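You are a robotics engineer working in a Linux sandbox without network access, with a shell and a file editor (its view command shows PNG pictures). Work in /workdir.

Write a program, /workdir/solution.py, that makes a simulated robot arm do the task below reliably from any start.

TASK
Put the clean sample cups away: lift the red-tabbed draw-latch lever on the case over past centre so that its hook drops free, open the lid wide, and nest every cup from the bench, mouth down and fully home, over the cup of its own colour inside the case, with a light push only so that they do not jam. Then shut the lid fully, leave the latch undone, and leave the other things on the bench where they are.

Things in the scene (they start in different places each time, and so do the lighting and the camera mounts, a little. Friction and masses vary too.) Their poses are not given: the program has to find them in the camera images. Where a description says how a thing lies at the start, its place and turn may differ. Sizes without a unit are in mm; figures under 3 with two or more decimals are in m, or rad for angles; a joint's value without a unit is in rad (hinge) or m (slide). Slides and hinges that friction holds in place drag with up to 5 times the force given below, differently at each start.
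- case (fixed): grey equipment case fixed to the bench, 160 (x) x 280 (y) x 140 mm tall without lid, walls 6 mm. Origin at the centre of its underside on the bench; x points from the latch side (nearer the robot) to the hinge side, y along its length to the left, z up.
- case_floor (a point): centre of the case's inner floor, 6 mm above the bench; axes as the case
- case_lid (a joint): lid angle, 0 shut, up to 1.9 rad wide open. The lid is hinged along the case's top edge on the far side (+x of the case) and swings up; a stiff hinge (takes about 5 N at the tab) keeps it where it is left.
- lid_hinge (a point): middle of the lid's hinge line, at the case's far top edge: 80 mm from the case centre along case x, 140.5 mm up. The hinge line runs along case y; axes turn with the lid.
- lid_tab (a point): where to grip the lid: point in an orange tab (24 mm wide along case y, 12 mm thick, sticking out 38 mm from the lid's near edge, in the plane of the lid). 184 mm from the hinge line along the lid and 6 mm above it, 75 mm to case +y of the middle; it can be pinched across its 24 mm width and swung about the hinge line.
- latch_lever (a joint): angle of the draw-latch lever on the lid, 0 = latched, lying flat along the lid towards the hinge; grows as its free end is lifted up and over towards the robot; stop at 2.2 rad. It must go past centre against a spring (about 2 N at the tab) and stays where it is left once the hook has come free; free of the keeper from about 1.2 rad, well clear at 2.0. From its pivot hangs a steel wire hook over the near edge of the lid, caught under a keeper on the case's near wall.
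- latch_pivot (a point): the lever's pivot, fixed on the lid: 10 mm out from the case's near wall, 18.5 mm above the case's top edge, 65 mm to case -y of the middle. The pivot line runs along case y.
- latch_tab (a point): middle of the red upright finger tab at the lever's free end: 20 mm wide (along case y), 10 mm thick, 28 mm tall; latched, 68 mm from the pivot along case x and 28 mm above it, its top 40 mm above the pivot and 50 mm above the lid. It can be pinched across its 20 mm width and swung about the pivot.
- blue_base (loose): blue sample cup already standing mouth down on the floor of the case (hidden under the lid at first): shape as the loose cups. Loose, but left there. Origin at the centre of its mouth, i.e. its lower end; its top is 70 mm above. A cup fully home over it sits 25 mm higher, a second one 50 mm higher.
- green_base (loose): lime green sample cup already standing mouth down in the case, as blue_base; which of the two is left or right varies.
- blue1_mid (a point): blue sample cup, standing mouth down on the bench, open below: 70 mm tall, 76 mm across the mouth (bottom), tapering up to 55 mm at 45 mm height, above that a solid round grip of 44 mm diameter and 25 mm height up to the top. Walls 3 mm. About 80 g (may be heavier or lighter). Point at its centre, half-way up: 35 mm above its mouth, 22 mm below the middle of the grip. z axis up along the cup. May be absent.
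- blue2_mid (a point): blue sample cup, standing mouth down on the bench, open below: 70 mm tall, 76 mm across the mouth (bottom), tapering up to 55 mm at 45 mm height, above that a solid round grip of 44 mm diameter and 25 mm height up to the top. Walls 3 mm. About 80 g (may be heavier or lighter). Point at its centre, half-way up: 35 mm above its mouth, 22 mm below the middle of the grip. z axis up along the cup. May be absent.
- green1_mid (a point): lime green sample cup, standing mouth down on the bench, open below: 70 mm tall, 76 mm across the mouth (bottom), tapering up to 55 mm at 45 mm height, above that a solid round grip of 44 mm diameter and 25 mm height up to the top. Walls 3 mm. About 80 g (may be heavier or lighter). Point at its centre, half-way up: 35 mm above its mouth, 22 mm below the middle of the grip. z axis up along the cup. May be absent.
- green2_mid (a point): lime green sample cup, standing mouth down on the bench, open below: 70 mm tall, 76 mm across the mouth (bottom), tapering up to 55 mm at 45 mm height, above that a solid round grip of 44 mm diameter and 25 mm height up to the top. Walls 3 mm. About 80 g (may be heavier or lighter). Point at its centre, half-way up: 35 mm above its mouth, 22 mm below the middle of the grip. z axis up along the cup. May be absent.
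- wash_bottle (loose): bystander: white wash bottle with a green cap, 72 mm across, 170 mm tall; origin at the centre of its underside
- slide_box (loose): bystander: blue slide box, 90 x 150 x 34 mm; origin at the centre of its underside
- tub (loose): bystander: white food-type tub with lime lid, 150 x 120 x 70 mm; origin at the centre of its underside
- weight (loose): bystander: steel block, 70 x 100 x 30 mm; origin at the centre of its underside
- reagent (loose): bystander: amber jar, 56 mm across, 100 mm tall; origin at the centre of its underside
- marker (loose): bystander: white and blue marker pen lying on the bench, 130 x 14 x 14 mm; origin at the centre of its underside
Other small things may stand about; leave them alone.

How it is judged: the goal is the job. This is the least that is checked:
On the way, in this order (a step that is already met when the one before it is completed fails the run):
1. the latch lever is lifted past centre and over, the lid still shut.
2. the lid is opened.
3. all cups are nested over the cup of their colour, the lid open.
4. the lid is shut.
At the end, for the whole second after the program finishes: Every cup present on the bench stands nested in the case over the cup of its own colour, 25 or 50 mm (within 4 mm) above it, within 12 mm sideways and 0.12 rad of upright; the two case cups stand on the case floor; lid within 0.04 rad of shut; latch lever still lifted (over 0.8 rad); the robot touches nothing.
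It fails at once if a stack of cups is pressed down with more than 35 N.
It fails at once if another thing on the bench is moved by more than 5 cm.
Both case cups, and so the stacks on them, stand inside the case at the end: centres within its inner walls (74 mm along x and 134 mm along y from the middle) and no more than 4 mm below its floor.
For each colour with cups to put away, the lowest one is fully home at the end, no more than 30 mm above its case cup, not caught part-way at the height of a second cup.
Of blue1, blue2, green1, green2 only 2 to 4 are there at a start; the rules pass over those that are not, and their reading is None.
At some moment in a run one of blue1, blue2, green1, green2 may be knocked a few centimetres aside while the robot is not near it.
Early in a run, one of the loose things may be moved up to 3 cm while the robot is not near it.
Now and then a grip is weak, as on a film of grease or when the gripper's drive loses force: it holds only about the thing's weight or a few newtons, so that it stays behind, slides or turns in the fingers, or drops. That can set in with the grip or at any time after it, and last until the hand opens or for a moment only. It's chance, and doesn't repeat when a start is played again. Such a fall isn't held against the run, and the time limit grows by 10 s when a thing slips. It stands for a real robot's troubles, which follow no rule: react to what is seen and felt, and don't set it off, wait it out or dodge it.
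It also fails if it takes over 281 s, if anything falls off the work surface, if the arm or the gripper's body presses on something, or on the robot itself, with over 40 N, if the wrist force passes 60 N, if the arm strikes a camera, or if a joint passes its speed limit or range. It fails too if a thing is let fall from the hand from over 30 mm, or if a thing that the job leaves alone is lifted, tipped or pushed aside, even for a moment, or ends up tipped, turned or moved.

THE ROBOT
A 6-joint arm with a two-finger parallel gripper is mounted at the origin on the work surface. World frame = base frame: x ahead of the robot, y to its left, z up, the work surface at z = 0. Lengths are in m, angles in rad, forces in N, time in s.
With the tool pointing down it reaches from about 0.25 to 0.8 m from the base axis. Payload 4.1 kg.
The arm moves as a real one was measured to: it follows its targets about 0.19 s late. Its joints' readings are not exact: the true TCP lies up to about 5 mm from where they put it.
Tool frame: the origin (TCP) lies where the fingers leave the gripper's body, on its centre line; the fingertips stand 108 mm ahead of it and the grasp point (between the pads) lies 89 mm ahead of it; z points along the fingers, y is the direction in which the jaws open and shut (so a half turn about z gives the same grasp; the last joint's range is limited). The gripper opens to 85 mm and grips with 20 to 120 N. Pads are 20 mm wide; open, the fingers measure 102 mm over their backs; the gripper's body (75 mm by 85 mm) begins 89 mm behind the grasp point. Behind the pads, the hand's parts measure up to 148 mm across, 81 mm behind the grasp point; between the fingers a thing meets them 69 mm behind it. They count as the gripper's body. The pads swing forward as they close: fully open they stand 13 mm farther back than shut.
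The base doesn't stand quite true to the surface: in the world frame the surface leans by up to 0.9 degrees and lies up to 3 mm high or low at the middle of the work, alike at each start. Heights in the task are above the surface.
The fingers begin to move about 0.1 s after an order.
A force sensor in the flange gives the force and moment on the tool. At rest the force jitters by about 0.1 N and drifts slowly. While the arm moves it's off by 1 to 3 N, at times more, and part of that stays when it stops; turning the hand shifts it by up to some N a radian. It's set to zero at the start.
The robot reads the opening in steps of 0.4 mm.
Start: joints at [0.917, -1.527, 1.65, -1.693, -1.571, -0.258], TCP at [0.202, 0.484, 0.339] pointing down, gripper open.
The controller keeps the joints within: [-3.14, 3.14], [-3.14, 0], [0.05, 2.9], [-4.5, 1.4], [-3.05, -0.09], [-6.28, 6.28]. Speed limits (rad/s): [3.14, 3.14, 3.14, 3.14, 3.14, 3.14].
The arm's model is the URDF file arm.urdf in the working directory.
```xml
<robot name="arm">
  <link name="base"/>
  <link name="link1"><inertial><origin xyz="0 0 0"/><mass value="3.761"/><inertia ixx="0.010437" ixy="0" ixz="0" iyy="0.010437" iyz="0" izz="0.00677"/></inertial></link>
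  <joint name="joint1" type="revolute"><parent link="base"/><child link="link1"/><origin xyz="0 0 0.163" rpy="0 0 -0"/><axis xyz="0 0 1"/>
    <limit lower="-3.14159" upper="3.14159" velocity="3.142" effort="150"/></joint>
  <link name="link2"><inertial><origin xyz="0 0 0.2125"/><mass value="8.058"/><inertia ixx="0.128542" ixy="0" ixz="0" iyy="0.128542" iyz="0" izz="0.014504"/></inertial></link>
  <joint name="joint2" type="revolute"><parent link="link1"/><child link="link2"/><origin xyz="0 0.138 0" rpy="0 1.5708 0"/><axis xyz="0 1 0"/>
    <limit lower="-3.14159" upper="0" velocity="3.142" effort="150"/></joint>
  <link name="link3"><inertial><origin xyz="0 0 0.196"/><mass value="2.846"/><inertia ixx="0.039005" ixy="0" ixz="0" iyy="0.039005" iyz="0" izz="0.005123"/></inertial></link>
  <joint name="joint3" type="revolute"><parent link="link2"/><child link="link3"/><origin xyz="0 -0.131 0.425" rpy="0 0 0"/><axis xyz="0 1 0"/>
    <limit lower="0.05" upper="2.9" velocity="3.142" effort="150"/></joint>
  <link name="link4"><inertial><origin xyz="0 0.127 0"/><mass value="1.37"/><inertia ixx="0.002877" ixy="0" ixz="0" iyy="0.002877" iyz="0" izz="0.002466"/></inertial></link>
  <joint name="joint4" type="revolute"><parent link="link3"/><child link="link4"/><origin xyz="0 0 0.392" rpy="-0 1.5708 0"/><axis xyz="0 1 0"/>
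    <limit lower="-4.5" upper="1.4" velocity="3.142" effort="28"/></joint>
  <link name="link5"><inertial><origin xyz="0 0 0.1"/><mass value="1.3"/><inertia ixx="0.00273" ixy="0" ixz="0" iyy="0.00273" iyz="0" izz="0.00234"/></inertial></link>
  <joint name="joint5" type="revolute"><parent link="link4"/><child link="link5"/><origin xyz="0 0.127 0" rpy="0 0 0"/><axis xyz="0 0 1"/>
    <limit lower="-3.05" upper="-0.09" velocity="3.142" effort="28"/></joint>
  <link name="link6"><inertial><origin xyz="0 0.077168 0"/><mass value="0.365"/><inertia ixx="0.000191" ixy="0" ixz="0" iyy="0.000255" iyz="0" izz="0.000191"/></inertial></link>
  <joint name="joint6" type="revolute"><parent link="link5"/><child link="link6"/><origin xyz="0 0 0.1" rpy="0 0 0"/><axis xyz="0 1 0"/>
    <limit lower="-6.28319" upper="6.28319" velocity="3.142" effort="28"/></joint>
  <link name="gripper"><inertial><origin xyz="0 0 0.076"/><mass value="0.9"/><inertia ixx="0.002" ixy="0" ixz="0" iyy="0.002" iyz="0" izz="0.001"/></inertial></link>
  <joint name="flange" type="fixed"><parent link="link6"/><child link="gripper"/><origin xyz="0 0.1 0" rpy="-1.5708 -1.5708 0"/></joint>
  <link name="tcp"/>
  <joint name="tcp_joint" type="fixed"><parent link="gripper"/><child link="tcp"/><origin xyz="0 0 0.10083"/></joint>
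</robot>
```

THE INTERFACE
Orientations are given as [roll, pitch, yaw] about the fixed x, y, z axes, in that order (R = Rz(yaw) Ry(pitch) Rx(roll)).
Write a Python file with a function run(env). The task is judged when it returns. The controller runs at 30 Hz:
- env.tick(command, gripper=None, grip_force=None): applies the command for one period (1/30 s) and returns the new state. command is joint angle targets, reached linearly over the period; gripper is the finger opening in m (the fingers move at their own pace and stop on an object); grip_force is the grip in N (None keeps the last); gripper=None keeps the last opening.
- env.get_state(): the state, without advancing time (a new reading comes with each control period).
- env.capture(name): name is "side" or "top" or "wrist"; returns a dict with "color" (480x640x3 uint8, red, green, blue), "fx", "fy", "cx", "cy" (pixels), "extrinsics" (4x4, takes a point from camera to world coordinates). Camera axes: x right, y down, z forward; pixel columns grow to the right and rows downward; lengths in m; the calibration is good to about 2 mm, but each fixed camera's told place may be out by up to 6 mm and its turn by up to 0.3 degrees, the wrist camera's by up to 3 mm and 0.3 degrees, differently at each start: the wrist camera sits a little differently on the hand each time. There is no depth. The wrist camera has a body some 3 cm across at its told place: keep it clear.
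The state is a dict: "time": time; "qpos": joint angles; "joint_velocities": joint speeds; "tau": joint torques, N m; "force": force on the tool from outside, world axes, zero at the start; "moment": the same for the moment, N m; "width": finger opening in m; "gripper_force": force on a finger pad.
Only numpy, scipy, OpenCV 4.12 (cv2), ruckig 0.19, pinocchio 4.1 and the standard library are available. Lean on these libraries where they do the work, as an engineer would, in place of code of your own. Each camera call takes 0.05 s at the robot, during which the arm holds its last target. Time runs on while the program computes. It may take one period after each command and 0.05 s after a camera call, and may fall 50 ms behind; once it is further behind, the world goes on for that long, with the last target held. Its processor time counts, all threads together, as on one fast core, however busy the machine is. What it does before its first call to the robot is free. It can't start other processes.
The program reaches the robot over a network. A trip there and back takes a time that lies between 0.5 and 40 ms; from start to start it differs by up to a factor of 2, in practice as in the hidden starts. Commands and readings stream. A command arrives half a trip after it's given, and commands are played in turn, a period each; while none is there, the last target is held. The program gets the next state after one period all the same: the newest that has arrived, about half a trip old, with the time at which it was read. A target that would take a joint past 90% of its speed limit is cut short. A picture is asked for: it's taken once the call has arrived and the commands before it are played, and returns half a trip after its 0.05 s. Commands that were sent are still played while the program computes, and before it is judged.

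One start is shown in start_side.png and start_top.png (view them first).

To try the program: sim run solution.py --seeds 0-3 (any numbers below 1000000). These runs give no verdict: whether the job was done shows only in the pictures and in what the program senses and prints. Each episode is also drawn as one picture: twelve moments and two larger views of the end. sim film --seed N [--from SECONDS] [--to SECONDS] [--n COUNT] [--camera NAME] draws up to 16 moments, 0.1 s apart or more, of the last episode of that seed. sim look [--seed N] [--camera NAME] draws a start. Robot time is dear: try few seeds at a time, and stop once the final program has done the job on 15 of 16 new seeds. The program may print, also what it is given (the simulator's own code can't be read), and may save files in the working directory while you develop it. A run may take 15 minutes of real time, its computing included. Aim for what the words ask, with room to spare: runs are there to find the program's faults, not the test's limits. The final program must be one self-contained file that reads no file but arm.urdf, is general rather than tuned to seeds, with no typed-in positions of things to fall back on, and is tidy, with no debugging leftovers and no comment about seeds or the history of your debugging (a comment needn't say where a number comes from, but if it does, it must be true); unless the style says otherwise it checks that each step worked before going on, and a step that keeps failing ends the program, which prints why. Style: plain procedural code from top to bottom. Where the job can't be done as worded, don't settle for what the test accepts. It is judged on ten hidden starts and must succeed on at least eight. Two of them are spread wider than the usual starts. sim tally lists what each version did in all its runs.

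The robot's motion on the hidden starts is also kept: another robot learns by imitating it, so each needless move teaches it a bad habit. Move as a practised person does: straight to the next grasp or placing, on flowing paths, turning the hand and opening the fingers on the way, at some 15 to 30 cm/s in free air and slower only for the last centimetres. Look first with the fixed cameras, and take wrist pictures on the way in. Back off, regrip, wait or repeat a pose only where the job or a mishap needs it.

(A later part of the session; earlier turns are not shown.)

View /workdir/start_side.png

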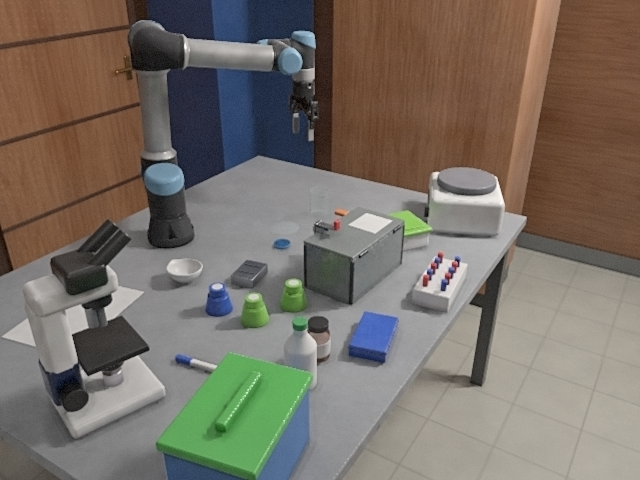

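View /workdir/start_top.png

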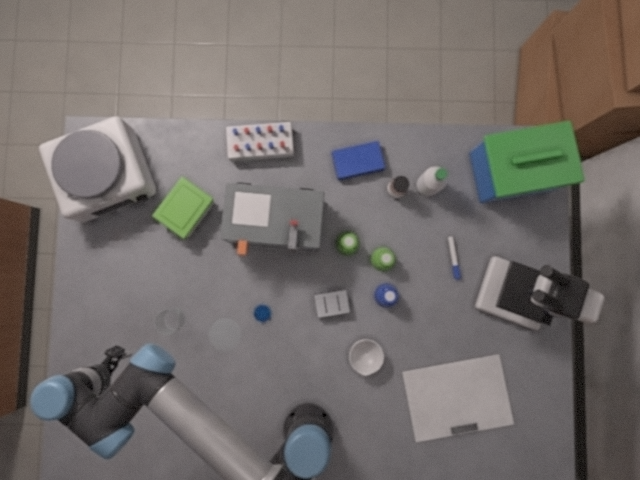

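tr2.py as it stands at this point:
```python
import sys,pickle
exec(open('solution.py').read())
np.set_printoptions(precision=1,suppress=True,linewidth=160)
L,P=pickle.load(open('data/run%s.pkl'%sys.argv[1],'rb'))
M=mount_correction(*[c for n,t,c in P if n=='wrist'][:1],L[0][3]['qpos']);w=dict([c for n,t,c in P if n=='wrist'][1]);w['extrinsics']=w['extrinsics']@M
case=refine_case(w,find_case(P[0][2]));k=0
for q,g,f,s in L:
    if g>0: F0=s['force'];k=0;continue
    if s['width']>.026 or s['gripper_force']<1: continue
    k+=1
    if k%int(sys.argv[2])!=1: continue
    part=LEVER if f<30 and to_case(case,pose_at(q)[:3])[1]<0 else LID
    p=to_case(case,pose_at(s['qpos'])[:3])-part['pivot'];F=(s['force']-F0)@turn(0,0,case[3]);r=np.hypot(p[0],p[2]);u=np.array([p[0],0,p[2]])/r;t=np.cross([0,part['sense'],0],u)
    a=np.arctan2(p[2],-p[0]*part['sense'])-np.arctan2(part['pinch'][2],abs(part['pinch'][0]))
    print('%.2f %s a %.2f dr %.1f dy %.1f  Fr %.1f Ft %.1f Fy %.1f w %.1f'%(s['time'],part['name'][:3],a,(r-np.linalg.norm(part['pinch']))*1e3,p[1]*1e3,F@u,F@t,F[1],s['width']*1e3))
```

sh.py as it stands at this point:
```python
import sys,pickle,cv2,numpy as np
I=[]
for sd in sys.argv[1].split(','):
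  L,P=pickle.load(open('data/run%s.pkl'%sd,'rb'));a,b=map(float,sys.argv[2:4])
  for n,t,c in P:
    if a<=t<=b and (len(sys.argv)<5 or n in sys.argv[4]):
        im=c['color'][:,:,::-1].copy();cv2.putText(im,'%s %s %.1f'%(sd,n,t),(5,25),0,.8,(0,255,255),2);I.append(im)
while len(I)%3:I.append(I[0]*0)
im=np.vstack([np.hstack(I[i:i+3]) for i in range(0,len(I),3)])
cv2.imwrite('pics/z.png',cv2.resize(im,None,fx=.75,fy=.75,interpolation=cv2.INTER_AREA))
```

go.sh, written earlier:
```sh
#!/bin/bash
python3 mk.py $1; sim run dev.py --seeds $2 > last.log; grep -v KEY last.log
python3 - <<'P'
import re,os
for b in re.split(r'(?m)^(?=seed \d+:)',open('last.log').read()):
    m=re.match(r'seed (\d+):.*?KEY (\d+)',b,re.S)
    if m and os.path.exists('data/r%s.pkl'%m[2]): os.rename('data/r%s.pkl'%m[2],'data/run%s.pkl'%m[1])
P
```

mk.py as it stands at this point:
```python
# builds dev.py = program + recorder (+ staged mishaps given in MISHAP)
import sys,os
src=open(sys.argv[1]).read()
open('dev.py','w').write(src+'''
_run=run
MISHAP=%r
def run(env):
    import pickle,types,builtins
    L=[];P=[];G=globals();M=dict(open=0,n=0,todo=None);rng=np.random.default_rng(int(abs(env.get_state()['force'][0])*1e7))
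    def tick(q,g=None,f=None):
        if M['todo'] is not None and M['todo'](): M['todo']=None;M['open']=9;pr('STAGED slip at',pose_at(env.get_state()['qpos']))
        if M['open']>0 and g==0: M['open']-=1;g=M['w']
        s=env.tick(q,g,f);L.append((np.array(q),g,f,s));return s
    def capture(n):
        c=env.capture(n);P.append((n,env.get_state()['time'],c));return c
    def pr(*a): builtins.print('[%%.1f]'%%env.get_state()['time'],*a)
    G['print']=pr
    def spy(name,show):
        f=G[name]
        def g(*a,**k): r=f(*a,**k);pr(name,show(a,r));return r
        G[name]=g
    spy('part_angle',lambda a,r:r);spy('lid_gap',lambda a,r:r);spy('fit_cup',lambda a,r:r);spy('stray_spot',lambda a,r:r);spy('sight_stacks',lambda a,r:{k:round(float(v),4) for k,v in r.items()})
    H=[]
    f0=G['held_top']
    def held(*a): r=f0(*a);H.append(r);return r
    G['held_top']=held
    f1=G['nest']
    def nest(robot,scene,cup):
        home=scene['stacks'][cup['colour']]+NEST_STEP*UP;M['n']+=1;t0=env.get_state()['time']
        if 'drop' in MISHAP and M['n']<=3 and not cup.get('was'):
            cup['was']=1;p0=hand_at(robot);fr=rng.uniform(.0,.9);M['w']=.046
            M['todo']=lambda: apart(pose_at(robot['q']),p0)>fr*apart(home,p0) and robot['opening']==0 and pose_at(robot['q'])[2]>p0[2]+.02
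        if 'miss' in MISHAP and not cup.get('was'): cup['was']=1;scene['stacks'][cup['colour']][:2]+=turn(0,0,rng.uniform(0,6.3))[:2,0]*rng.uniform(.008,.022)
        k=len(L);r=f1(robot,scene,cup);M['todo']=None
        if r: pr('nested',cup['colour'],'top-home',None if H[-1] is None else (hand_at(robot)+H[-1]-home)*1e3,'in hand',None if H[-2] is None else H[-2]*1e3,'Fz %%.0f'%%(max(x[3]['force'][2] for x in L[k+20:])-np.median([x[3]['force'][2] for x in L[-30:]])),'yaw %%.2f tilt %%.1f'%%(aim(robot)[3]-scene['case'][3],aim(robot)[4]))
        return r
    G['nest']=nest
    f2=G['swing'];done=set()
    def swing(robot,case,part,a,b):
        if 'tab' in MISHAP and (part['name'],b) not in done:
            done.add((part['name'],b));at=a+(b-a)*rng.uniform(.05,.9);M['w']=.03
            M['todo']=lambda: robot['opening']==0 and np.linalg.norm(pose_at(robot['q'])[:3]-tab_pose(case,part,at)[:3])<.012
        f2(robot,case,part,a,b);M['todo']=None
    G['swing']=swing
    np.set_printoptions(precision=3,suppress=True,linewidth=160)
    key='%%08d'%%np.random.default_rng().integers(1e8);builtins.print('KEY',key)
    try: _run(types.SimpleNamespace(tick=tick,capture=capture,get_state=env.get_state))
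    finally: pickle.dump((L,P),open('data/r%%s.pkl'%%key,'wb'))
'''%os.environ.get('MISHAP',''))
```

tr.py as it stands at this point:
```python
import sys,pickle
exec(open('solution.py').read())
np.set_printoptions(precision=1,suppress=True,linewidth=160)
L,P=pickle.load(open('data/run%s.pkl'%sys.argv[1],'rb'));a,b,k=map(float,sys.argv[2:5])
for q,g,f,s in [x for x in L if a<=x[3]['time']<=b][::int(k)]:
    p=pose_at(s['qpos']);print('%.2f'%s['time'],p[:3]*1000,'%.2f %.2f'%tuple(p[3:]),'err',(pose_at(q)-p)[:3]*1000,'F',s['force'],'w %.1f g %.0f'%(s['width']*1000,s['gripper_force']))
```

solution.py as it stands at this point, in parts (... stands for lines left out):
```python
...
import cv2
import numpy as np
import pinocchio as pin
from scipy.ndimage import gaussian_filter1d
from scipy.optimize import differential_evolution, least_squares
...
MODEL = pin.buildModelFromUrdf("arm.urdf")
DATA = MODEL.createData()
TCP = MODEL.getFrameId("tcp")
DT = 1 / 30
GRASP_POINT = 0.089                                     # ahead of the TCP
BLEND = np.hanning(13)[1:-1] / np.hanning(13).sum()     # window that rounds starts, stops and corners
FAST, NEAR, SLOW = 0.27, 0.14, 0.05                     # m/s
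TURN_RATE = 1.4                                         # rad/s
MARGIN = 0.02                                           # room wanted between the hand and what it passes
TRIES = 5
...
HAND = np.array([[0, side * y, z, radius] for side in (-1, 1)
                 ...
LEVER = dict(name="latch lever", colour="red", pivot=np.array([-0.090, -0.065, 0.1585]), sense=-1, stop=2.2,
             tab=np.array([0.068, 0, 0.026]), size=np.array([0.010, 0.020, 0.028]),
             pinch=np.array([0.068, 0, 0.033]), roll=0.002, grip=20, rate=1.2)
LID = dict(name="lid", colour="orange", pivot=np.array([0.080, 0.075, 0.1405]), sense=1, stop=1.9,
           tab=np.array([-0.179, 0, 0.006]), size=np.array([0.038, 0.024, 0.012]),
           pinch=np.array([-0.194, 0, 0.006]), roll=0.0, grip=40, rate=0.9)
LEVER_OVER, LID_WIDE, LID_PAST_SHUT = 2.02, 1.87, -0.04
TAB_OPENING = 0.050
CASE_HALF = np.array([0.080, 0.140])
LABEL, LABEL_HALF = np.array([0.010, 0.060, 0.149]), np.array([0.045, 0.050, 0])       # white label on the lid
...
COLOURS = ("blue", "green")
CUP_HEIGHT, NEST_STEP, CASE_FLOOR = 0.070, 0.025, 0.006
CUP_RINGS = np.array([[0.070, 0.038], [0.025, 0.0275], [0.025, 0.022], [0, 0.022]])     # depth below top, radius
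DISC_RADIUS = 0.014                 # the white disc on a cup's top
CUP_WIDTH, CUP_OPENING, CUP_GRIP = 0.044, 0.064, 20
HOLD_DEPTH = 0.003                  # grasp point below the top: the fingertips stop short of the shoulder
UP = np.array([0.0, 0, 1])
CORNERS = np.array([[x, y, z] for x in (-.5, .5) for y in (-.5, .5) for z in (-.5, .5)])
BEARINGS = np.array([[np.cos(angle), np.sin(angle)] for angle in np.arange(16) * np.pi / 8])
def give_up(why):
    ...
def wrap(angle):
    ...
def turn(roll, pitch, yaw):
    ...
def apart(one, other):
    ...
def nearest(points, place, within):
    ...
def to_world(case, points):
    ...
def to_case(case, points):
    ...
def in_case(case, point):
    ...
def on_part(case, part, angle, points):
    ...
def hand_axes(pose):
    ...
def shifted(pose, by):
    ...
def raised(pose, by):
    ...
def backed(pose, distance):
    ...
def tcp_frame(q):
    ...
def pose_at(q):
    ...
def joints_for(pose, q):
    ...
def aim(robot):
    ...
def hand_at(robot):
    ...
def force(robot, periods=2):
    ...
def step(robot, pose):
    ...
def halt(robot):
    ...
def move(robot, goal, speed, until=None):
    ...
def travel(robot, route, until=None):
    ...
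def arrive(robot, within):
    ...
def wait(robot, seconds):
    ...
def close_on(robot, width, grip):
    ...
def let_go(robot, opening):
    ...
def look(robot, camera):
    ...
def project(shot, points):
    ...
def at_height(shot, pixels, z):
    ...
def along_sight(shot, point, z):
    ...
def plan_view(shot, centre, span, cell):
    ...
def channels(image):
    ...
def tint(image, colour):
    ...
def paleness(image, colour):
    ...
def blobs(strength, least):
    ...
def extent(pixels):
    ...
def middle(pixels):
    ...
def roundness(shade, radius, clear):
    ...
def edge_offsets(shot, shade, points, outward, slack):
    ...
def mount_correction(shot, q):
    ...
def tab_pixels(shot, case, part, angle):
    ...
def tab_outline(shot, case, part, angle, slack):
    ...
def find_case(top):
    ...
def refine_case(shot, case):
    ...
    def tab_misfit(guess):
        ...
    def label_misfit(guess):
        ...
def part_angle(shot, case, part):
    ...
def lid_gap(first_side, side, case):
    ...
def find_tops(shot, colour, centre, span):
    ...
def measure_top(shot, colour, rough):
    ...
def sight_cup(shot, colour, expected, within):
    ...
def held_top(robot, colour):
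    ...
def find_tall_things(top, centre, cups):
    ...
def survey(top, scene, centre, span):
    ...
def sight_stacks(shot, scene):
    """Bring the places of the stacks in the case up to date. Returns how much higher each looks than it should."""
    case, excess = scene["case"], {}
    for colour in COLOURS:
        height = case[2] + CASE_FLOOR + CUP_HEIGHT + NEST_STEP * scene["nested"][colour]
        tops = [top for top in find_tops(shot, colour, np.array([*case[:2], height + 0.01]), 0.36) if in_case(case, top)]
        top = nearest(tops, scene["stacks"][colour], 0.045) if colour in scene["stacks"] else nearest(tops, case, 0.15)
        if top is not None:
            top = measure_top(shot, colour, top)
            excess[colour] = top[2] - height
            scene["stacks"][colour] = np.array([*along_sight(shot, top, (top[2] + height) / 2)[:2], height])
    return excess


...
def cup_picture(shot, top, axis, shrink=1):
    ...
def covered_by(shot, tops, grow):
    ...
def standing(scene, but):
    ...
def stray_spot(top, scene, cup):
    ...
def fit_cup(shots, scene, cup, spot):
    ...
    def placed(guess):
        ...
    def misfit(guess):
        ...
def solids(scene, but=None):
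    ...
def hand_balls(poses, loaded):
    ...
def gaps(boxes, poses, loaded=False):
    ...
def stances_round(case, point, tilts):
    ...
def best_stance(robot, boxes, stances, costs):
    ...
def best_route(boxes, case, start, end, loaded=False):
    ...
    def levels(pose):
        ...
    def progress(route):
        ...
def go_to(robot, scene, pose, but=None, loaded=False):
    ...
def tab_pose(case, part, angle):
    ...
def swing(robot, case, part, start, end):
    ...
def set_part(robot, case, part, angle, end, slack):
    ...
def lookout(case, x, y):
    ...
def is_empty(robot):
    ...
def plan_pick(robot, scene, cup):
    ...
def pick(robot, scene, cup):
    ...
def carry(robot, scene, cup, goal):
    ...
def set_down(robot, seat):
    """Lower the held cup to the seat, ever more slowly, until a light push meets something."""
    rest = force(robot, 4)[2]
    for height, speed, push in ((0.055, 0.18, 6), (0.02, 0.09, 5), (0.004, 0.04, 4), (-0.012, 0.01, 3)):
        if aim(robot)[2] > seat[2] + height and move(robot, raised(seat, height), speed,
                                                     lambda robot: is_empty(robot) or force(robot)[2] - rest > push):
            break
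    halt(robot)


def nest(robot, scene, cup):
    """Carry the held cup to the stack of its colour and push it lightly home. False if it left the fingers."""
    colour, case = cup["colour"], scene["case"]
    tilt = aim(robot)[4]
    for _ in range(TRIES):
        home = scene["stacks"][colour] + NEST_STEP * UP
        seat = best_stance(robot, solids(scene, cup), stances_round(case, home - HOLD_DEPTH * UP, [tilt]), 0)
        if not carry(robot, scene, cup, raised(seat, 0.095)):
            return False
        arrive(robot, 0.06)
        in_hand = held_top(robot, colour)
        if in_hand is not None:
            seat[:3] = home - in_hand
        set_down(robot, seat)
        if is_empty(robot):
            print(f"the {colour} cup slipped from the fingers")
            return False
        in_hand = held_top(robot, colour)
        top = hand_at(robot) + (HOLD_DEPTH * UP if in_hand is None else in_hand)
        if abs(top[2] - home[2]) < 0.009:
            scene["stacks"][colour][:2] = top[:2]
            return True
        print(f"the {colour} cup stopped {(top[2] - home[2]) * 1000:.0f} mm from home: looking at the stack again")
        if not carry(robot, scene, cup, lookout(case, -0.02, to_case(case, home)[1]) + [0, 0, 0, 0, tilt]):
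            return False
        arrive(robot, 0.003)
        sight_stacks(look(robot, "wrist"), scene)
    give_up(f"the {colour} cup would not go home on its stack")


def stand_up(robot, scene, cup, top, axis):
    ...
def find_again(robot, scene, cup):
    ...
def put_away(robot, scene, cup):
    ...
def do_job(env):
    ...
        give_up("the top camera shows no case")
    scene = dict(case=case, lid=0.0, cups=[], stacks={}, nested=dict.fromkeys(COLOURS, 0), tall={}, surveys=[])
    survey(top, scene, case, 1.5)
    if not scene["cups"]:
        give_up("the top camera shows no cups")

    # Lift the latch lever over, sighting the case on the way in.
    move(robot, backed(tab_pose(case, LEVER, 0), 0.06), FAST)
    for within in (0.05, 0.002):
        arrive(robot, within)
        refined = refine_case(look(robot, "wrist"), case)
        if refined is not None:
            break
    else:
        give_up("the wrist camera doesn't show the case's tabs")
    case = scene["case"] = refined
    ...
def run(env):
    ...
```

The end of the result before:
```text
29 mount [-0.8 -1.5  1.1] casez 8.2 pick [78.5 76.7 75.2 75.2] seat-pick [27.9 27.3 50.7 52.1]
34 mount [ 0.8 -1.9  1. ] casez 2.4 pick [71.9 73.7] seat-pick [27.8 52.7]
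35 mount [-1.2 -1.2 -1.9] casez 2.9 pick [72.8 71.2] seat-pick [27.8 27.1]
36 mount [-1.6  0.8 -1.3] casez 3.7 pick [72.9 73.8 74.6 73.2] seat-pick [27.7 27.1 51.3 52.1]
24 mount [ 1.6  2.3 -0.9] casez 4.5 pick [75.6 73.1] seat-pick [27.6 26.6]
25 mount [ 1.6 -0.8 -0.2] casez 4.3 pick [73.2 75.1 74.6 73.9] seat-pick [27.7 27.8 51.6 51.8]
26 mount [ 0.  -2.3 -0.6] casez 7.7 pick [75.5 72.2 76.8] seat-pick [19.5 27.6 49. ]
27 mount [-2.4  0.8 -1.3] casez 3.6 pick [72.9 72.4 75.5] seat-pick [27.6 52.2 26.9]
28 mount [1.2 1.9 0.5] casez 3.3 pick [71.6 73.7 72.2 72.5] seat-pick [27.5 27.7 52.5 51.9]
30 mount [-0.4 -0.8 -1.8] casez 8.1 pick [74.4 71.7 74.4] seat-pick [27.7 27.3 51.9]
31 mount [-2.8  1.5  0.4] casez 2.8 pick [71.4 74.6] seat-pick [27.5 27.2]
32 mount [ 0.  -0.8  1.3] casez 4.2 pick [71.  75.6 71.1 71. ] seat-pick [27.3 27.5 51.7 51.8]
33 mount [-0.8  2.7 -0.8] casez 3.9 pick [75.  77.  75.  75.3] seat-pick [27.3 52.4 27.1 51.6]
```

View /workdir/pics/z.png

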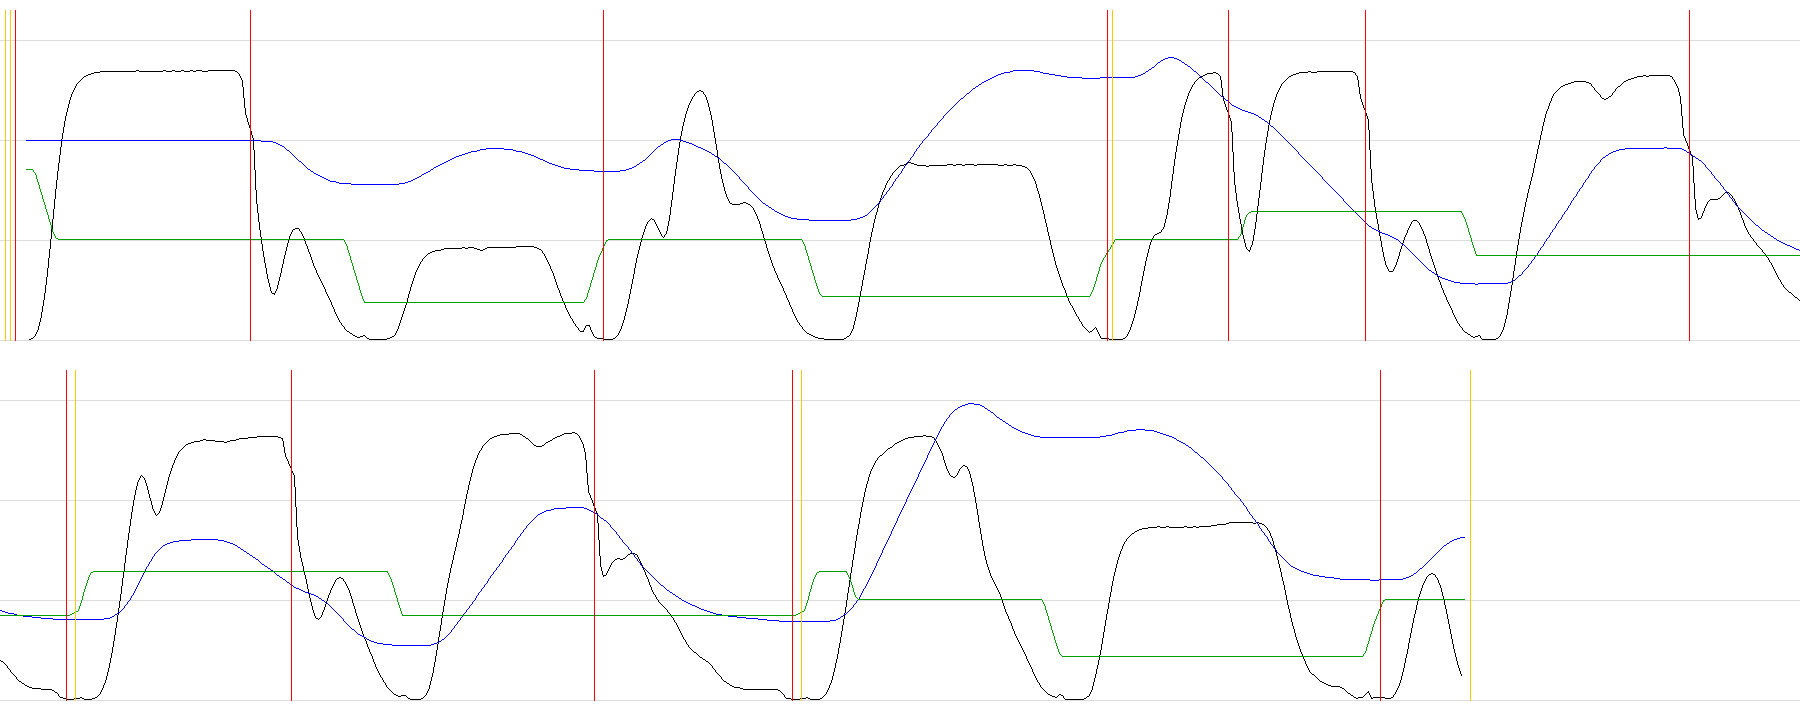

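```bash
cd /workdir; python3 - <<'E'
s=open('solution.py').read()
s=s.replace('''    move(robot, backed(tab_pose(case, LEVER, 0), 0.06), FAST)
    for within in (0.05, 0.002):
''','''    move(robot, backed(tab_pose(case, LEVER, 0), 0.10), FAST)
    move(robot, backed(tab_pose(case, LEVER, 0), 0.05), NEAR)
    for within in (0.045, 0.002):
''')
s=s.replace('''            scene["stacks"][colour] = np.array([*along_sight(shot, top, (top[2] + height) / 2)[:2], height])
''','''            place = top if excess[colour] > 0.015 else along_sight(shot, top, height)
            scene["stacks"][colour] = np.array([*place[:2], height])
''')
s=s.replace("if abs(top[2] - home[2]) < 0.009:","if -0.016 < top[2] - home[2] < 0.009:").replace("(-0.012, 0.01, 3)","(-0.014, 0.01, 3)")
open('solution.py','w').write(s)
m=open('mk.py').read()
m=m.replace("{k:round(float(v),4) for k,v in r.items()})","{k:(round(float(v),4),to_case(a[1]['case'],a[1]['stacks'][k])[:2]*1e3) for k,v in r.items()});spy('refine_case',lambda a,r:r*1e3)")
open('mk.py','w').write(m)
E
MISHAP=tab,miss ./go.sh solution.py 29,26,37 | grep -v -E "drawn|printed"
```

```bash
cd /workdir; sleep 1; MISHAP=drop ./go.sh solution.py 38-41 | grep -v -E "drawn|printed|part_angle|refine"
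```

```text
seed 29: ran (78.87 s, 0.14 s of it while the program computed)
  peaks (forces smoothed over 0.04 s; joint_speed as a share of its limit): {'wrist_N': 35.84, 'joint_speed': 0.42}
    [2.5] refine_case [566.696 202.337   5.027 -95.95 ]
    [4.9] STAGED slip at [ 0.495  0.144  0.236 -0.096  0.054]
    [5.4] the latch lever's tab slipped from the fingers
    [5.9] part_angle 0.96
    [6.9] part_angle 0.98
    [6.9] the latch lever stands at 0.98 rad: taking hold again
    [10.3] part_angle 2.04
    [13.5] STAGED slip at [ 0.469  0.288  0.2   -0.094  0.457]
    [14.1] the lid's tab slipped from the fingers
    [14.6] part_angle 0.28
    [15.5] part_angle 0.32
    [15.5] the lid stands at 0.32 rad: taking hold again
    [20.1] part_angle 1.86
    [21.4] sight_stacks {'blue': (0.0024, array([-14.383, -62.983])), 'green': (-0.0078, array([-13.087,  55.666]))}
    [29.2] nested green top-home [ 7.908  1.953 -3.236] in hand [-2.115 -0.861 -1.591] Fz 10 yaw 0.52 tilt 0.0
    [36.3] the blue cup stopped 38 mm from home: looking at the stack again
    [37.8] sight_stacks {'blue': (-0.0056, array([-10.974, -61.312])), 'green': (-0.0037, array([-4.167, 57.257]))}
    [40.8] nested blue top-home [ 4.009  1.293 -1.814] in hand [-1.135 -0.957 -1.466] Fz 31 yaw 0.52 tilt 0.0
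    [48.1] the blue cup stopped 29 mm from home: looking at the stack again
    [49.3] sight_stacks {'blue': (0.0004, array([ -9.523, -58.985])), 'green': (-0.0037, array([-4.513, 57.473]))}
    [52.8] nested blue top-home [ 2.565  1.537 -7.143] in hand [-4.647 -1.82  -5.613] Fz 8 yaw 0.52 tilt 0.0
    [61.2] the green cup stopped 30 mm from home: looking at the stack again
    [62.4] sight_stacks {'blue': (-0.0038, array([ -3.046, -52.829])), 'green': (-0.0043, array([-5.844, 60.638]))}
    [65.8] nested green top-home [ 0.707  3.26  -3.925] in hand [-4.919 -0.473 -5.371] Fz 7 yaw -0.00 tilt 0.0
    [70.2] STAGED slip at [ 0.509  0.284  0.279 -0.096  0.469]
    [70.8] the lid's tab slipped from the fingers
    [71.2] part_angle 0.56
    [72.2] part_angle 0.56
    [72.2] the lid stands at 0.56 rad: taking hold again
    [76.5] part_angle 0.0
    [77.5] lid_gap -5.314593038285953e-05
    [77.5] done: 4 cups nested, lid shut, latch undone
seed 26: stopped at 20.10 s: the force at the wrist passed 60 N (20.1 s, 0.12 s of it while the program computed)
  peaks (forces smoothed over 0.04 s; joint_speed as a share of its limit): {'wrist_N': 60.67, 'joint_speed': 0.29}
    [2.7] refine_case [547.615 170.781   4.424  74.884]
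    [5.0] STAGED slip at [0.487 0.101 0.236 0.075 0.011]
    [5.6] the latch lever's tab slipped from the fingers
    [6.0] part_angle 0.9400000000000001
    [7.0] part_angle 0.9400000000000001
    [7.0] the latch lever stands at 0.94 rad: taking hold again
    [10.4] part_angle 2.04
    [13.7] STAGED slip at [0.436 0.238 0.199 0.076 0.414]
    [14.2] the lid's tab slipped from the fingers
    [14.7] part_angle 0.26
    [15.7] part_angle 0.28
    [15.7] the lid stands at 0.28 rad: taking hold again
seed 37: ran (66.7 s, 0.18 s of it while the program computed)
  peaks (forces smoothed over 0.04 s; joint_speed as a share of its limit): {'wrist_N': 32.51, 'joint_speed': 0.43}
    [3.2] refine_case [624.362  43.728   1.616  77.836]
    [5.6] STAGED slip at [ 0.564 -0.027  0.233  0.077  0.091]
    [6.1] the latch lever's tab slipped from the fingers
    [6.6] part_angle 0.9400000000000001
    [7.6] part_angle 0.92
    [7.6] the latch lever stands at 0.92 rad: taking hold again
    [11.0] part_angle 2.04
    [14.3] STAGED slip at [0.513 0.11  0.196 0.078 0.492]
    [14.8] the lid's tab slipped from the fingers
    [15.3] part_angle 0.32
    [16.3] part_angle 0.34
    [16.3] the lid stands at 0.34 rad: taking hold again
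    [20.8] part_angle 1.86
    [22.1] sight_stacks {'blue': (-0.0087, array([ -7.524, -66.558])), 'green': (-0.0096, array([-4.838, 60.599]))}
    [28.4] nested blue top-home [ 8.123  2.007 -1.614] in hand [-0.637 -0.722  2.64 ] Fz 12 yaw 0.79 tilt 0.0
    [34.7] the blue cup stopped 40 mm from home: looking at the stack again
    [36.2] sight_stacks {'blue': (-0.002, array([  0.485, -63.605])), 'green': (-0.0082, array([-4.619, 59.634]))}
    [39.2] nested blue top-home [ 0.797  1.303 -0.794] in hand [-2.558 -1.714  1.632] Fz 22 yaw 0.52 tilt 0.0
    [46.2] the green cup stopped 30 mm from home: looking at the stack again
    [47.5] sight_stacks {'blue': (0.0016, array([  2.919, -61.73 ])), 'green': (-0.006, array([-5.943, 59.26 ]))}
    [49.3] the green cup stopped 40 mm from home: looking at the stack again
    [50.6] sight_stacks {'blue': (0.0012, array([  2.889, -61.621])), 'green': (-0.0063, array([-5.282, 59.447]))}
    [53.9] nested green top-home [-0.061  1.028 -4.697] in hand [-4.214  1.098 -1.419] Fz 18 yaw -0.79 tilt 0.0
    [57.9] STAGED slip at [0.626 0.119 0.324 0.078 0.505]
    [58.4] the lid's tab slipped from the fingers
    [58.9] part_angle 1.04
    [59.9] part_angle 1.04
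    [59.9] the lid stands at 1.04 rad: taking hold again
    [64.3] part_angle 0.0
    [65.3] lid_gap 0.003319324442236088
    [65.3] done: 3 cups nested, lid shut, latch undone
3 run
```

```text
seed 38: ran (70.21 s, 0.61 s of it while the program computed)
  peaks (forces smoothed over 0.04 s; joint_speed as a share of its limit): {'wrist_N': 26.4, 'joint_speed': 0.49}
    [13.2] sight_stacks {'blue': (-0.0103, array([ 6.51 , 56.351])), 'green': (-0.0119, array([ -3.237, -60.369]))}
    [17.6] STAGED slip at [ 0.562 -0.02   0.231  0.202 -0.   ]
    [18.1] the green cup slipped from the fingers
    [20.0] sight_stacks {'blue': (-0.008, array([ 6.363, 55.966])), 'green': (-0.0086, array([ -3.435, -60.788]))}
    [21.8] stray_spot [ 0.552 -0.004  0.048]
    [25.7] fit_cup (array([ 0.559, -0.006,  0.07 ]), array([ 0.002, -0.   ,  1.   ]))
    [31.5] nested green top-home [ 0.173  0.036 -1.594] in hand [ 0.228 -0.385  3.523] Fz 13 yaw 0.79 tilt 0.0
    [36.0] STAGED slip at [ 0.43  -0.121  0.174  0.834 -0.   ]
    [36.5] the green cup slipped from the fingers
    [43.1] nested green top-home [-0.048 -0.104 -2.603] in hand [ 0.712 -0.137  0.777] Fz 10 yaw 0.52 tilt 0.0
    [52.2] nested blue top-home [ 0.086  0.058 -0.739] in hand [ 0.101 -0.341  2.217] Fz 9 yaw 0.52 tilt 0.0
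    [61.8] nested blue top-home [ 0.126  0.053 -2.481] in hand [ 0.018 -0.587  1.998] Fz 9 yaw 0.52 tilt 0.0
    [68.9] lid_gap 0.0059223810031396205
    [68.9] done: 4 cups nested, lid shut, latch undone
seed 39: stopped at 26.53 s: the force at the wrist passed 60 N (26.53 s, 0.74 s of it while the program computed)
  peaks (forces smoothed over 0.04 s; joint_speed as a share of its limit): {'wrist_N': 72.02, 'joint_speed': 0.65}
    [13.6] sight_stacks {'blue': (-0.0088, array([-0.733, 65.952])), 'green': (-0.0147, array([  6.529, -58.03 ]))}
    [17.6] STAGED slip at [ 0.594 -0.004  0.238  0.38   0.   ]
    [18.1] the blue cup slipped from the fingers
    [19.9] sight_stacks {'blue': (-0.0044, array([-0.759, 65.78 ])), 'green': (-0.0087, array([  6.166, -56.471]))}
    [21.7] stray_spot [0.565 0.053 0.049]
    [25.3] fit_cup (array([0.569, 0.103, 0.027]), array([-0.06 ,  0.958, -0.279]))
    [25.3] the blue cup leans by 1.85 rad: standing it up
seed 40: ran (38.8 s, 1.46 s of it while the program computed)
  peaks (forces smoothed over 0.04 s; joint_speed as a share of its limit): {'wrist_N': 16.66, 'joint_speed': 0.53}
    [13.5] sight_stacks {'blue': (0.0051, array([-1.356, 67.24 ])), 'green': (-0.0024, array([ -2.618, -57.584]))}
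    [18.8] STAGED slip at [ 0.5   -0.04   0.27  -0.847  0.   ]
    [19.3] the blue cup slipped from the fingers
    [21.2] sight_stacks {'blue': (-0.0054, array([ 0.863, 68.603])), 'green': (-0.007, array([ -0.216, -56.611]))}
    [23.0] stray_spot [ 0.494 -0.023  0.047]
    [26.7] fit_cup (array([0.506, 0.011, 0.161]), array([0.021, 0.2  , 0.98 ]))
    [26.7] the blue cup leans by 0.20 rad: standing it up
    [34.4] sight_stacks {'blue': (-0.006, array([ 1.143, 68.658])), 'green': (-0.0064, array([ -0.126, -56.449]))}
    [34.5] stray_spot [ 0.632 -0.068  0.047]
    [37.5] fit_cup (array([ 0.647, -0.051,  0.104]), array([-0.702, -0.139, -0.698]))
    [37.5] the blue cup leans by 2.34 rad: standing it up
    [37.5] stopped: the blue cup has landed mouth up, and its grip can't be reached
seed 41: stopped at 26.55 s: the force at the wrist passed 60 N (26.55 s, 0.54 s of it while the program computed)
  peaks (forces smoothed over 0.04 s; joint_speed as a share of its limit): {'wrist_N': 63.91, 'joint_speed': 0.58}
    [13.3] sight_stacks {'blue': (-0.0079, array([ 4.172, 59.897])), 'green': (-0.0088, array([ -6.022, -59.151]))}
    [17.4] STAGED slip at [0.534 0.063 0.239 0.6   0.   ]
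    [17.9] the blue cup slipped from the fingers
    [19.7] sight_stacks {'blue': (-0.0061, array([ 4.262, 59.723])), 'green': (-0.0074, array([ -4.16 , -47.588]))}
    [21.5] stray_spot [0.507 0.097 0.049]
    [24.9] fit_cup (array([0.52 , 0.078, 0.042]), array([-0.115, -0.983, -0.142]))
    [24.9] the blue cup leans by 1.71 rad: standing it up
4 run
```

```bash
cd /workdir; python3 tr2.py 26 4 | tail -28; python3 tr.py 39 25.2 26.6 4;  python3 tr.py 41 25.2 26.6 4; python3 sh.py 39,40,41 19.4 100 wrist
```

View /workdir/pics/z.png

```text
10.01 lat a 1.96 dr 3.5 dy -0.3  Fr 2.1 Ft -6.0 Fy -1.8 w 18.7
12.83 lid a 0.00 dr 0.1 dy 0.2  Fr 9.3 Ft 9.8 Fy 8.0 w 23.1
12.97 lid a 0.00 dr 0.1 dy 0.4  Fr 10.7 Ft 8.6 Fy 1.4 w 21.6
13.10 lid a 0.00 dr 0.1 dy 0.4  Fr 10.1 Ft 7.9 Fy 1.2 w 21.6
13.23 lid a 0.01 dr 0.4 dy 0.3  Fr -6.9 Ft -8.3 Fy 4.2 w 21.6
13.37 lid a 0.04 dr 0.3 dy 0.2  Fr -8.7 Ft -11.6 Fy 4.4 w 21.6
13.50 lid a 0.12 dr -0.0 dy 0.3  Fr 2.5 Ft -11.2 Fy 4.1 w 21.6
13.63 lid a 0.22 dr -0.5 dy 0.4  Fr 9.5 Ft -11.8 Fy 2.6 w 21.6
17.43 lid a 0.28 dr 0.1 dy 0.2  Fr 8.2 Ft 4.4 Fy 8.3 w 23.1
17.57 lid a 0.28 dr 0.2 dy 0.4  Fr 8.3 Ft 2.6 Fy 2.3 w 22.0
17.70 lid a 0.28 dr 0.2 dy 0.4  Fr 8.0 Ft 2.1 Fy 2.4 w 22.0
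17.83 lid a 0.28 dr 0.4 dy 0.3  Fr -3.6 Ft -8.8 Fy 3.7 w 22.0
17.97 lid a 0.32 dr 0.0 dy 0.3  Fr -13.1 Ft -10.4 Fy 4.9 w 22.0
18.10 lid a 0.40 dr -1.0 dy 0.3  Fr -22.7 Ft -11.4 Fy 5.4 w 22.0
18.23 lid a 0.51 dr -2.2 dy 0.3  Fr -28.3 Ft -11.5 Fy 5.1 w 22.0
18.37 lid a 0.62 dr -3.4 dy 0.5  Fr -28.3 Ft -11.0 Fy 5.1 w 22.0
18.50 lid a 0.74 dr -4.6 dy 0.6  Fr -23.7 Ft -11.6 Fy 5.2 w 22.0
18.63 lid a 0.86 dr -5.8 dy 0.8  Fr -18.7 Ft -10.8 Fy 4.2 w 22.0
18.77 lid a 0.98 dr -6.8 dy 1.0  Fr -16.4 Ft -10.8 Fy 5.0 w 22.0
18.90 lid a 1.10 dr -7.7 dy 1.2  Fr -16.1 Ft -9.6 Fy 4.6 w 21.6
19.03 lid a 1.22 dr -8.5 dy 1.4  Fr -15.6 Ft -9.3 Fy 5.0 w 21.6
19.17 lid a 1.34 dr -9.3 dy 1.6  Fr -14.6 Ft -8.7 Fy 4.9 w 21.6
19.30 lid a 1.46 dr -10.0 dy 1.7  Fr -14.6 Ft -9.5 Fy 5.1 w 21.6
19.43 lid a 1.58 dr -10.7 dy 1.9  Fr -15.7 Ft -9.2 Fy 5.3 w 21.6
19.57 lid a 1.70 dr -11.3 dy 2.1  Fr -14.7 Ft -9.0 Fy 6.3 w 21.6
19.70 lid a 1.78 dr -11.7 dy 2.2  Fr -14.9 Ft -8.8 Fy 6.0 w 21.6
19.83 lid a 1.83 dr -11.9 dy 2.3  Fr -16.4 Ft -7.9 Fy 5.5 w 21.6
19.97 lid a 1.85 dr -11.9 dy 2.4  Fr -12.2 Ft -45.0 Fy 1.9 w 21.6
25.30 [522.7  20.9 284.1] -0.08 -0.00 err [ 0.   0.  -0.1] F [ 0.4 -0.1 -0.7] w 64.0 g 0
25.43 [522.8  21.1 283.9] -0.08 0.00 err [ 1.2  3.1 -5.4] F [ 0.3 -0.4  0.2] w 69.5 g 0
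25.57 [524.1  23.5 279.6] -0.11 0.02 err [  4.3  12.5 -21.2] F [ 1.2 -1.9  0.8] w 69.9 g 0
25.70 [527.8  31.8 264.8] -0.22 0.06 err [  6.3  19.2 -32. ] F [ 0.3 -2.1  1.3] w 69.9 g 0
25.83 [533.1  44.6 242.3] -0.38 0.13 err [  6.8  21.5 -35.1] F [-0.5 -1.   0.9] w 69.9 g 0
25.97 [538.6  59.  217.2] -0.55 0.21 err [  7.   22.1 -35.7] F [-0.4 -1.5  0.4] w 69.9 g 0
26.10 [544.   73.8 191.7] -0.74 0.29 err [  7.3  22.4 -35.9] F [-0.6 -2.4  1.6] w 69.9 g 0
26.23 [549.3  88.7 166.2] -0.92 0.37 err [  7.7  22.6 -36. ] F [-0.1 -0.1  1.1] w 69.9 g 0
26.37 [554.6 103.7 140.7] -1.11 0.45 err [  8.1  22.2 -36. ] F [-1.3 -1.3  0.7] w 69.9 g 0
26.50 [560.2 117.9 116. ] -1.29 0.53 err [  6.4  14.1 -33. ] F [-11.8 -12.9  55. ] w 69.9 g 23
25.22 [479.2  52.3 283.8] 0.20 0.04 err [ 17.7 -14.8   0.1] F [0.1 0.8 0.6] w 69.9 g 0
25.35 [491.5  42.7 283.5] 0.33 0.12 err [ 21.9 -18.6   0.5] F [-0.1  1.7  0. ] w 69.9 g 0
25.48 [506.6  30.7 283. ] 0.50 0.22 err [ 21.1 -17.8  -3.1] F [ 0.4 -0.  -0.1] w 69.9 g 0
25.62 [520.6  19.4 279.1] 0.67 0.32 err [ 10.6  -8.  -22. ] F [-0.1  0.7  1.6] w 69.9 g 0
25.75 [527.9  14.1 262.8] 0.82 0.41 err [  0.2   2.  -40.1] F [-1.1 -0.2  1.3] w 69.9 g 0
25.88 [528.5  15.2 234.3] 0.95 0.49 err [ -3.7   5.8 -46.7] F [0.2 0.1 0.2] w 69.9 g 0
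26.02 [526.2  19.  201.2] 1.07 0.56 err [ -4.9   7.  -48.5] F [-0.9 -0.4  0.8] w 69.9 g 0
26.15 [523.2  23.6 166.8] 1.20 0.64 err [ -5.1   7.5 -48.8] F [-0.5 -0.1  0.8] w 69.9 g 0
26.28 [520.1  28.5 132.7] 1.31 0.71 err [ -3.7  10.2 -41.9] F [-0.7 -1.3  0.8] w 69.9 g 0
26.42 [518.   35.5 103.8] 1.40 0.76 err [ -0.7  15.2 -28.1] F [-0.3 -1.2 -0.9] w 69.9 g 0
```

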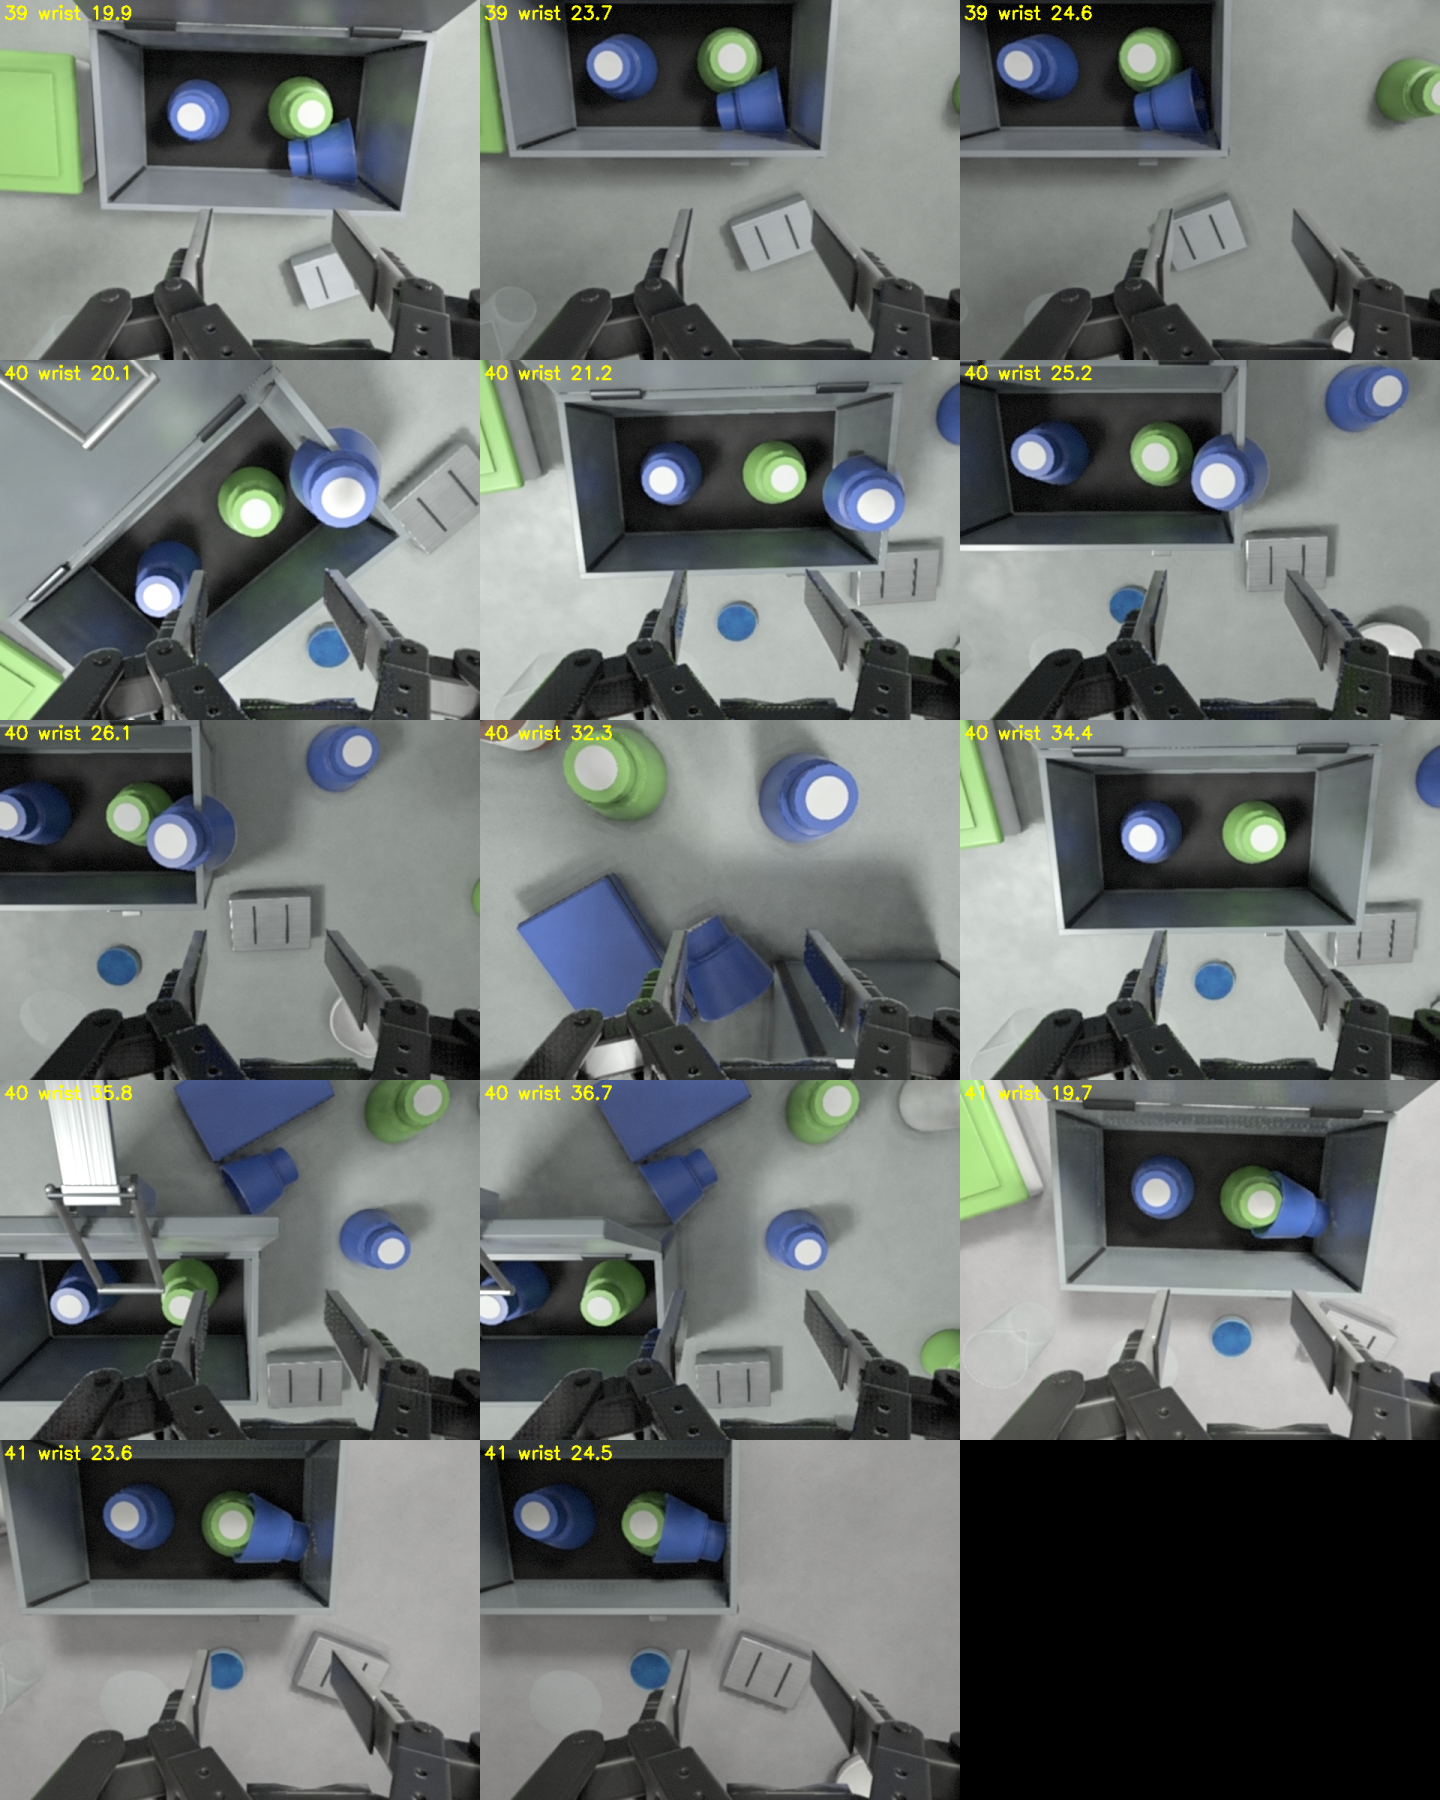

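```bash
cd /workdir; cat > t10.py <<'E'
import sys,pickle
exec(open('solution.py').read())
np.set_printoptions(precision=2,suppress=True,linewidth=160)
def pa(shot,case,part,shrink):
    p=dict(part,size=part['size']-shrink);angles=np.arange(-.3,2.3,.01)
    ex=extent(np.array([tab_pixels(shot,case,p,a) for a in angles]));o=[]
    for outline in blobs(tint(shot["color"], part["colour"]), 0.16)[:8]:
        m=np.abs(ex-extent(outline)).mean(1);o.append((m.min(),angles[m.argmin()]))
    return np.array(min(o))[::-1]
for sd,ts in ((26,[(7.0,0),(10.4,0),(14.7,1),(15.7,1)]),(29,[(14.6,1),(15.5,1),(20.1,1),(71.2,1),(72.2,1),(76.5,1)]),(37,[(15.3,1),(16.3,1),(58.9,1),(59.9,1),(64.3,1)]),(34,[(35.1,1)]),(35,[(35.3,1)])):
    L,P=pickle.load(open('data/run%s.pkl'%sd,'rb'));W=[(t,c) for n,t,c in P if n=='wrist'];M=mount_correction(W[0][1],L[0][3]['qpos'])
    for t,w in W:w['extrinsics']=w['extrinsics']@M
    case=refine_case(W[1][1],find_case(P[0][2]))
    for t,k in ts:
        w=min(W,key=lambda x:abs(x[0]-t))[1];print(sd,t,*[pa(w,case,(LEVER,LID)[k],s) for s in (0,.0015,.0025,.0035)])
E
python3 t10.py
```

```text
26 7.0 [0.93 4.27] [0.95 2.13] [0.96 0.89] [0.95 0.93]
26 10.4 [2.04 3.78] [2.02 1.76] [2.02 1.63] [2.02 2.73]
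26 14.7 [0.26 0.99] [0.28 2.06] [0.3  2.93] [0.32 3.91]
26 15.7 [0.29 1.55] [0.29 1.42] [0.3  1.98] [0.31 2.92]
29 14.6 [0.29 1.35] [0.3  1.65] [0.31 2.71] [0.33 3.78]
29 15.5 [0.31 2.07] [0.31 1.63] [0.32 1.96] [0.33 2.86]
29 20.1 [1.87 5.1 ] [1.87 2.73] [1.87 2.37] [1.87 2.57]
29 71.2 [0.56 5.24] [0.56 2.37] [0.56 2.17] [0.56 4.51]
29 72.2 [0.56 4.68] [0.56 2.53] [0.56 2.01] [0.56 2.66]
29 76.5 [-0.12  5.59] [-0.11  6.42] [-0.09  7.11] [-0.07  7.99]
37 15.3 [0.32 1.3 ] [0.33 1.12] [0.34 2.22] [0.36 3.43]
37 16.3 [0.34 1.86] [0.35 1.  ] [0.35 1.42] [0.36 2.46]
37 58.9 [1.04 3.73] [1.04 1.35] [1.04 1.9 ] [1.04 3.45]
37 59.9 [1.04 2.51] [1.04 1.19] [1.04 1.43] [1.04 2.74]
37 64.3 [-0.08  2.88] [-0.05  3.38] [-0.04  4.18] [-0.02  5.14]
34 35.1 [-0.08  2.28] [-0.05  3.24] [-0.04  4.05] [-0.02  4.98]
35 35.3 [-0.06  2.65] [-0.04  2.83] [-0.03  3.49] [-0.01  4.3 ]
```

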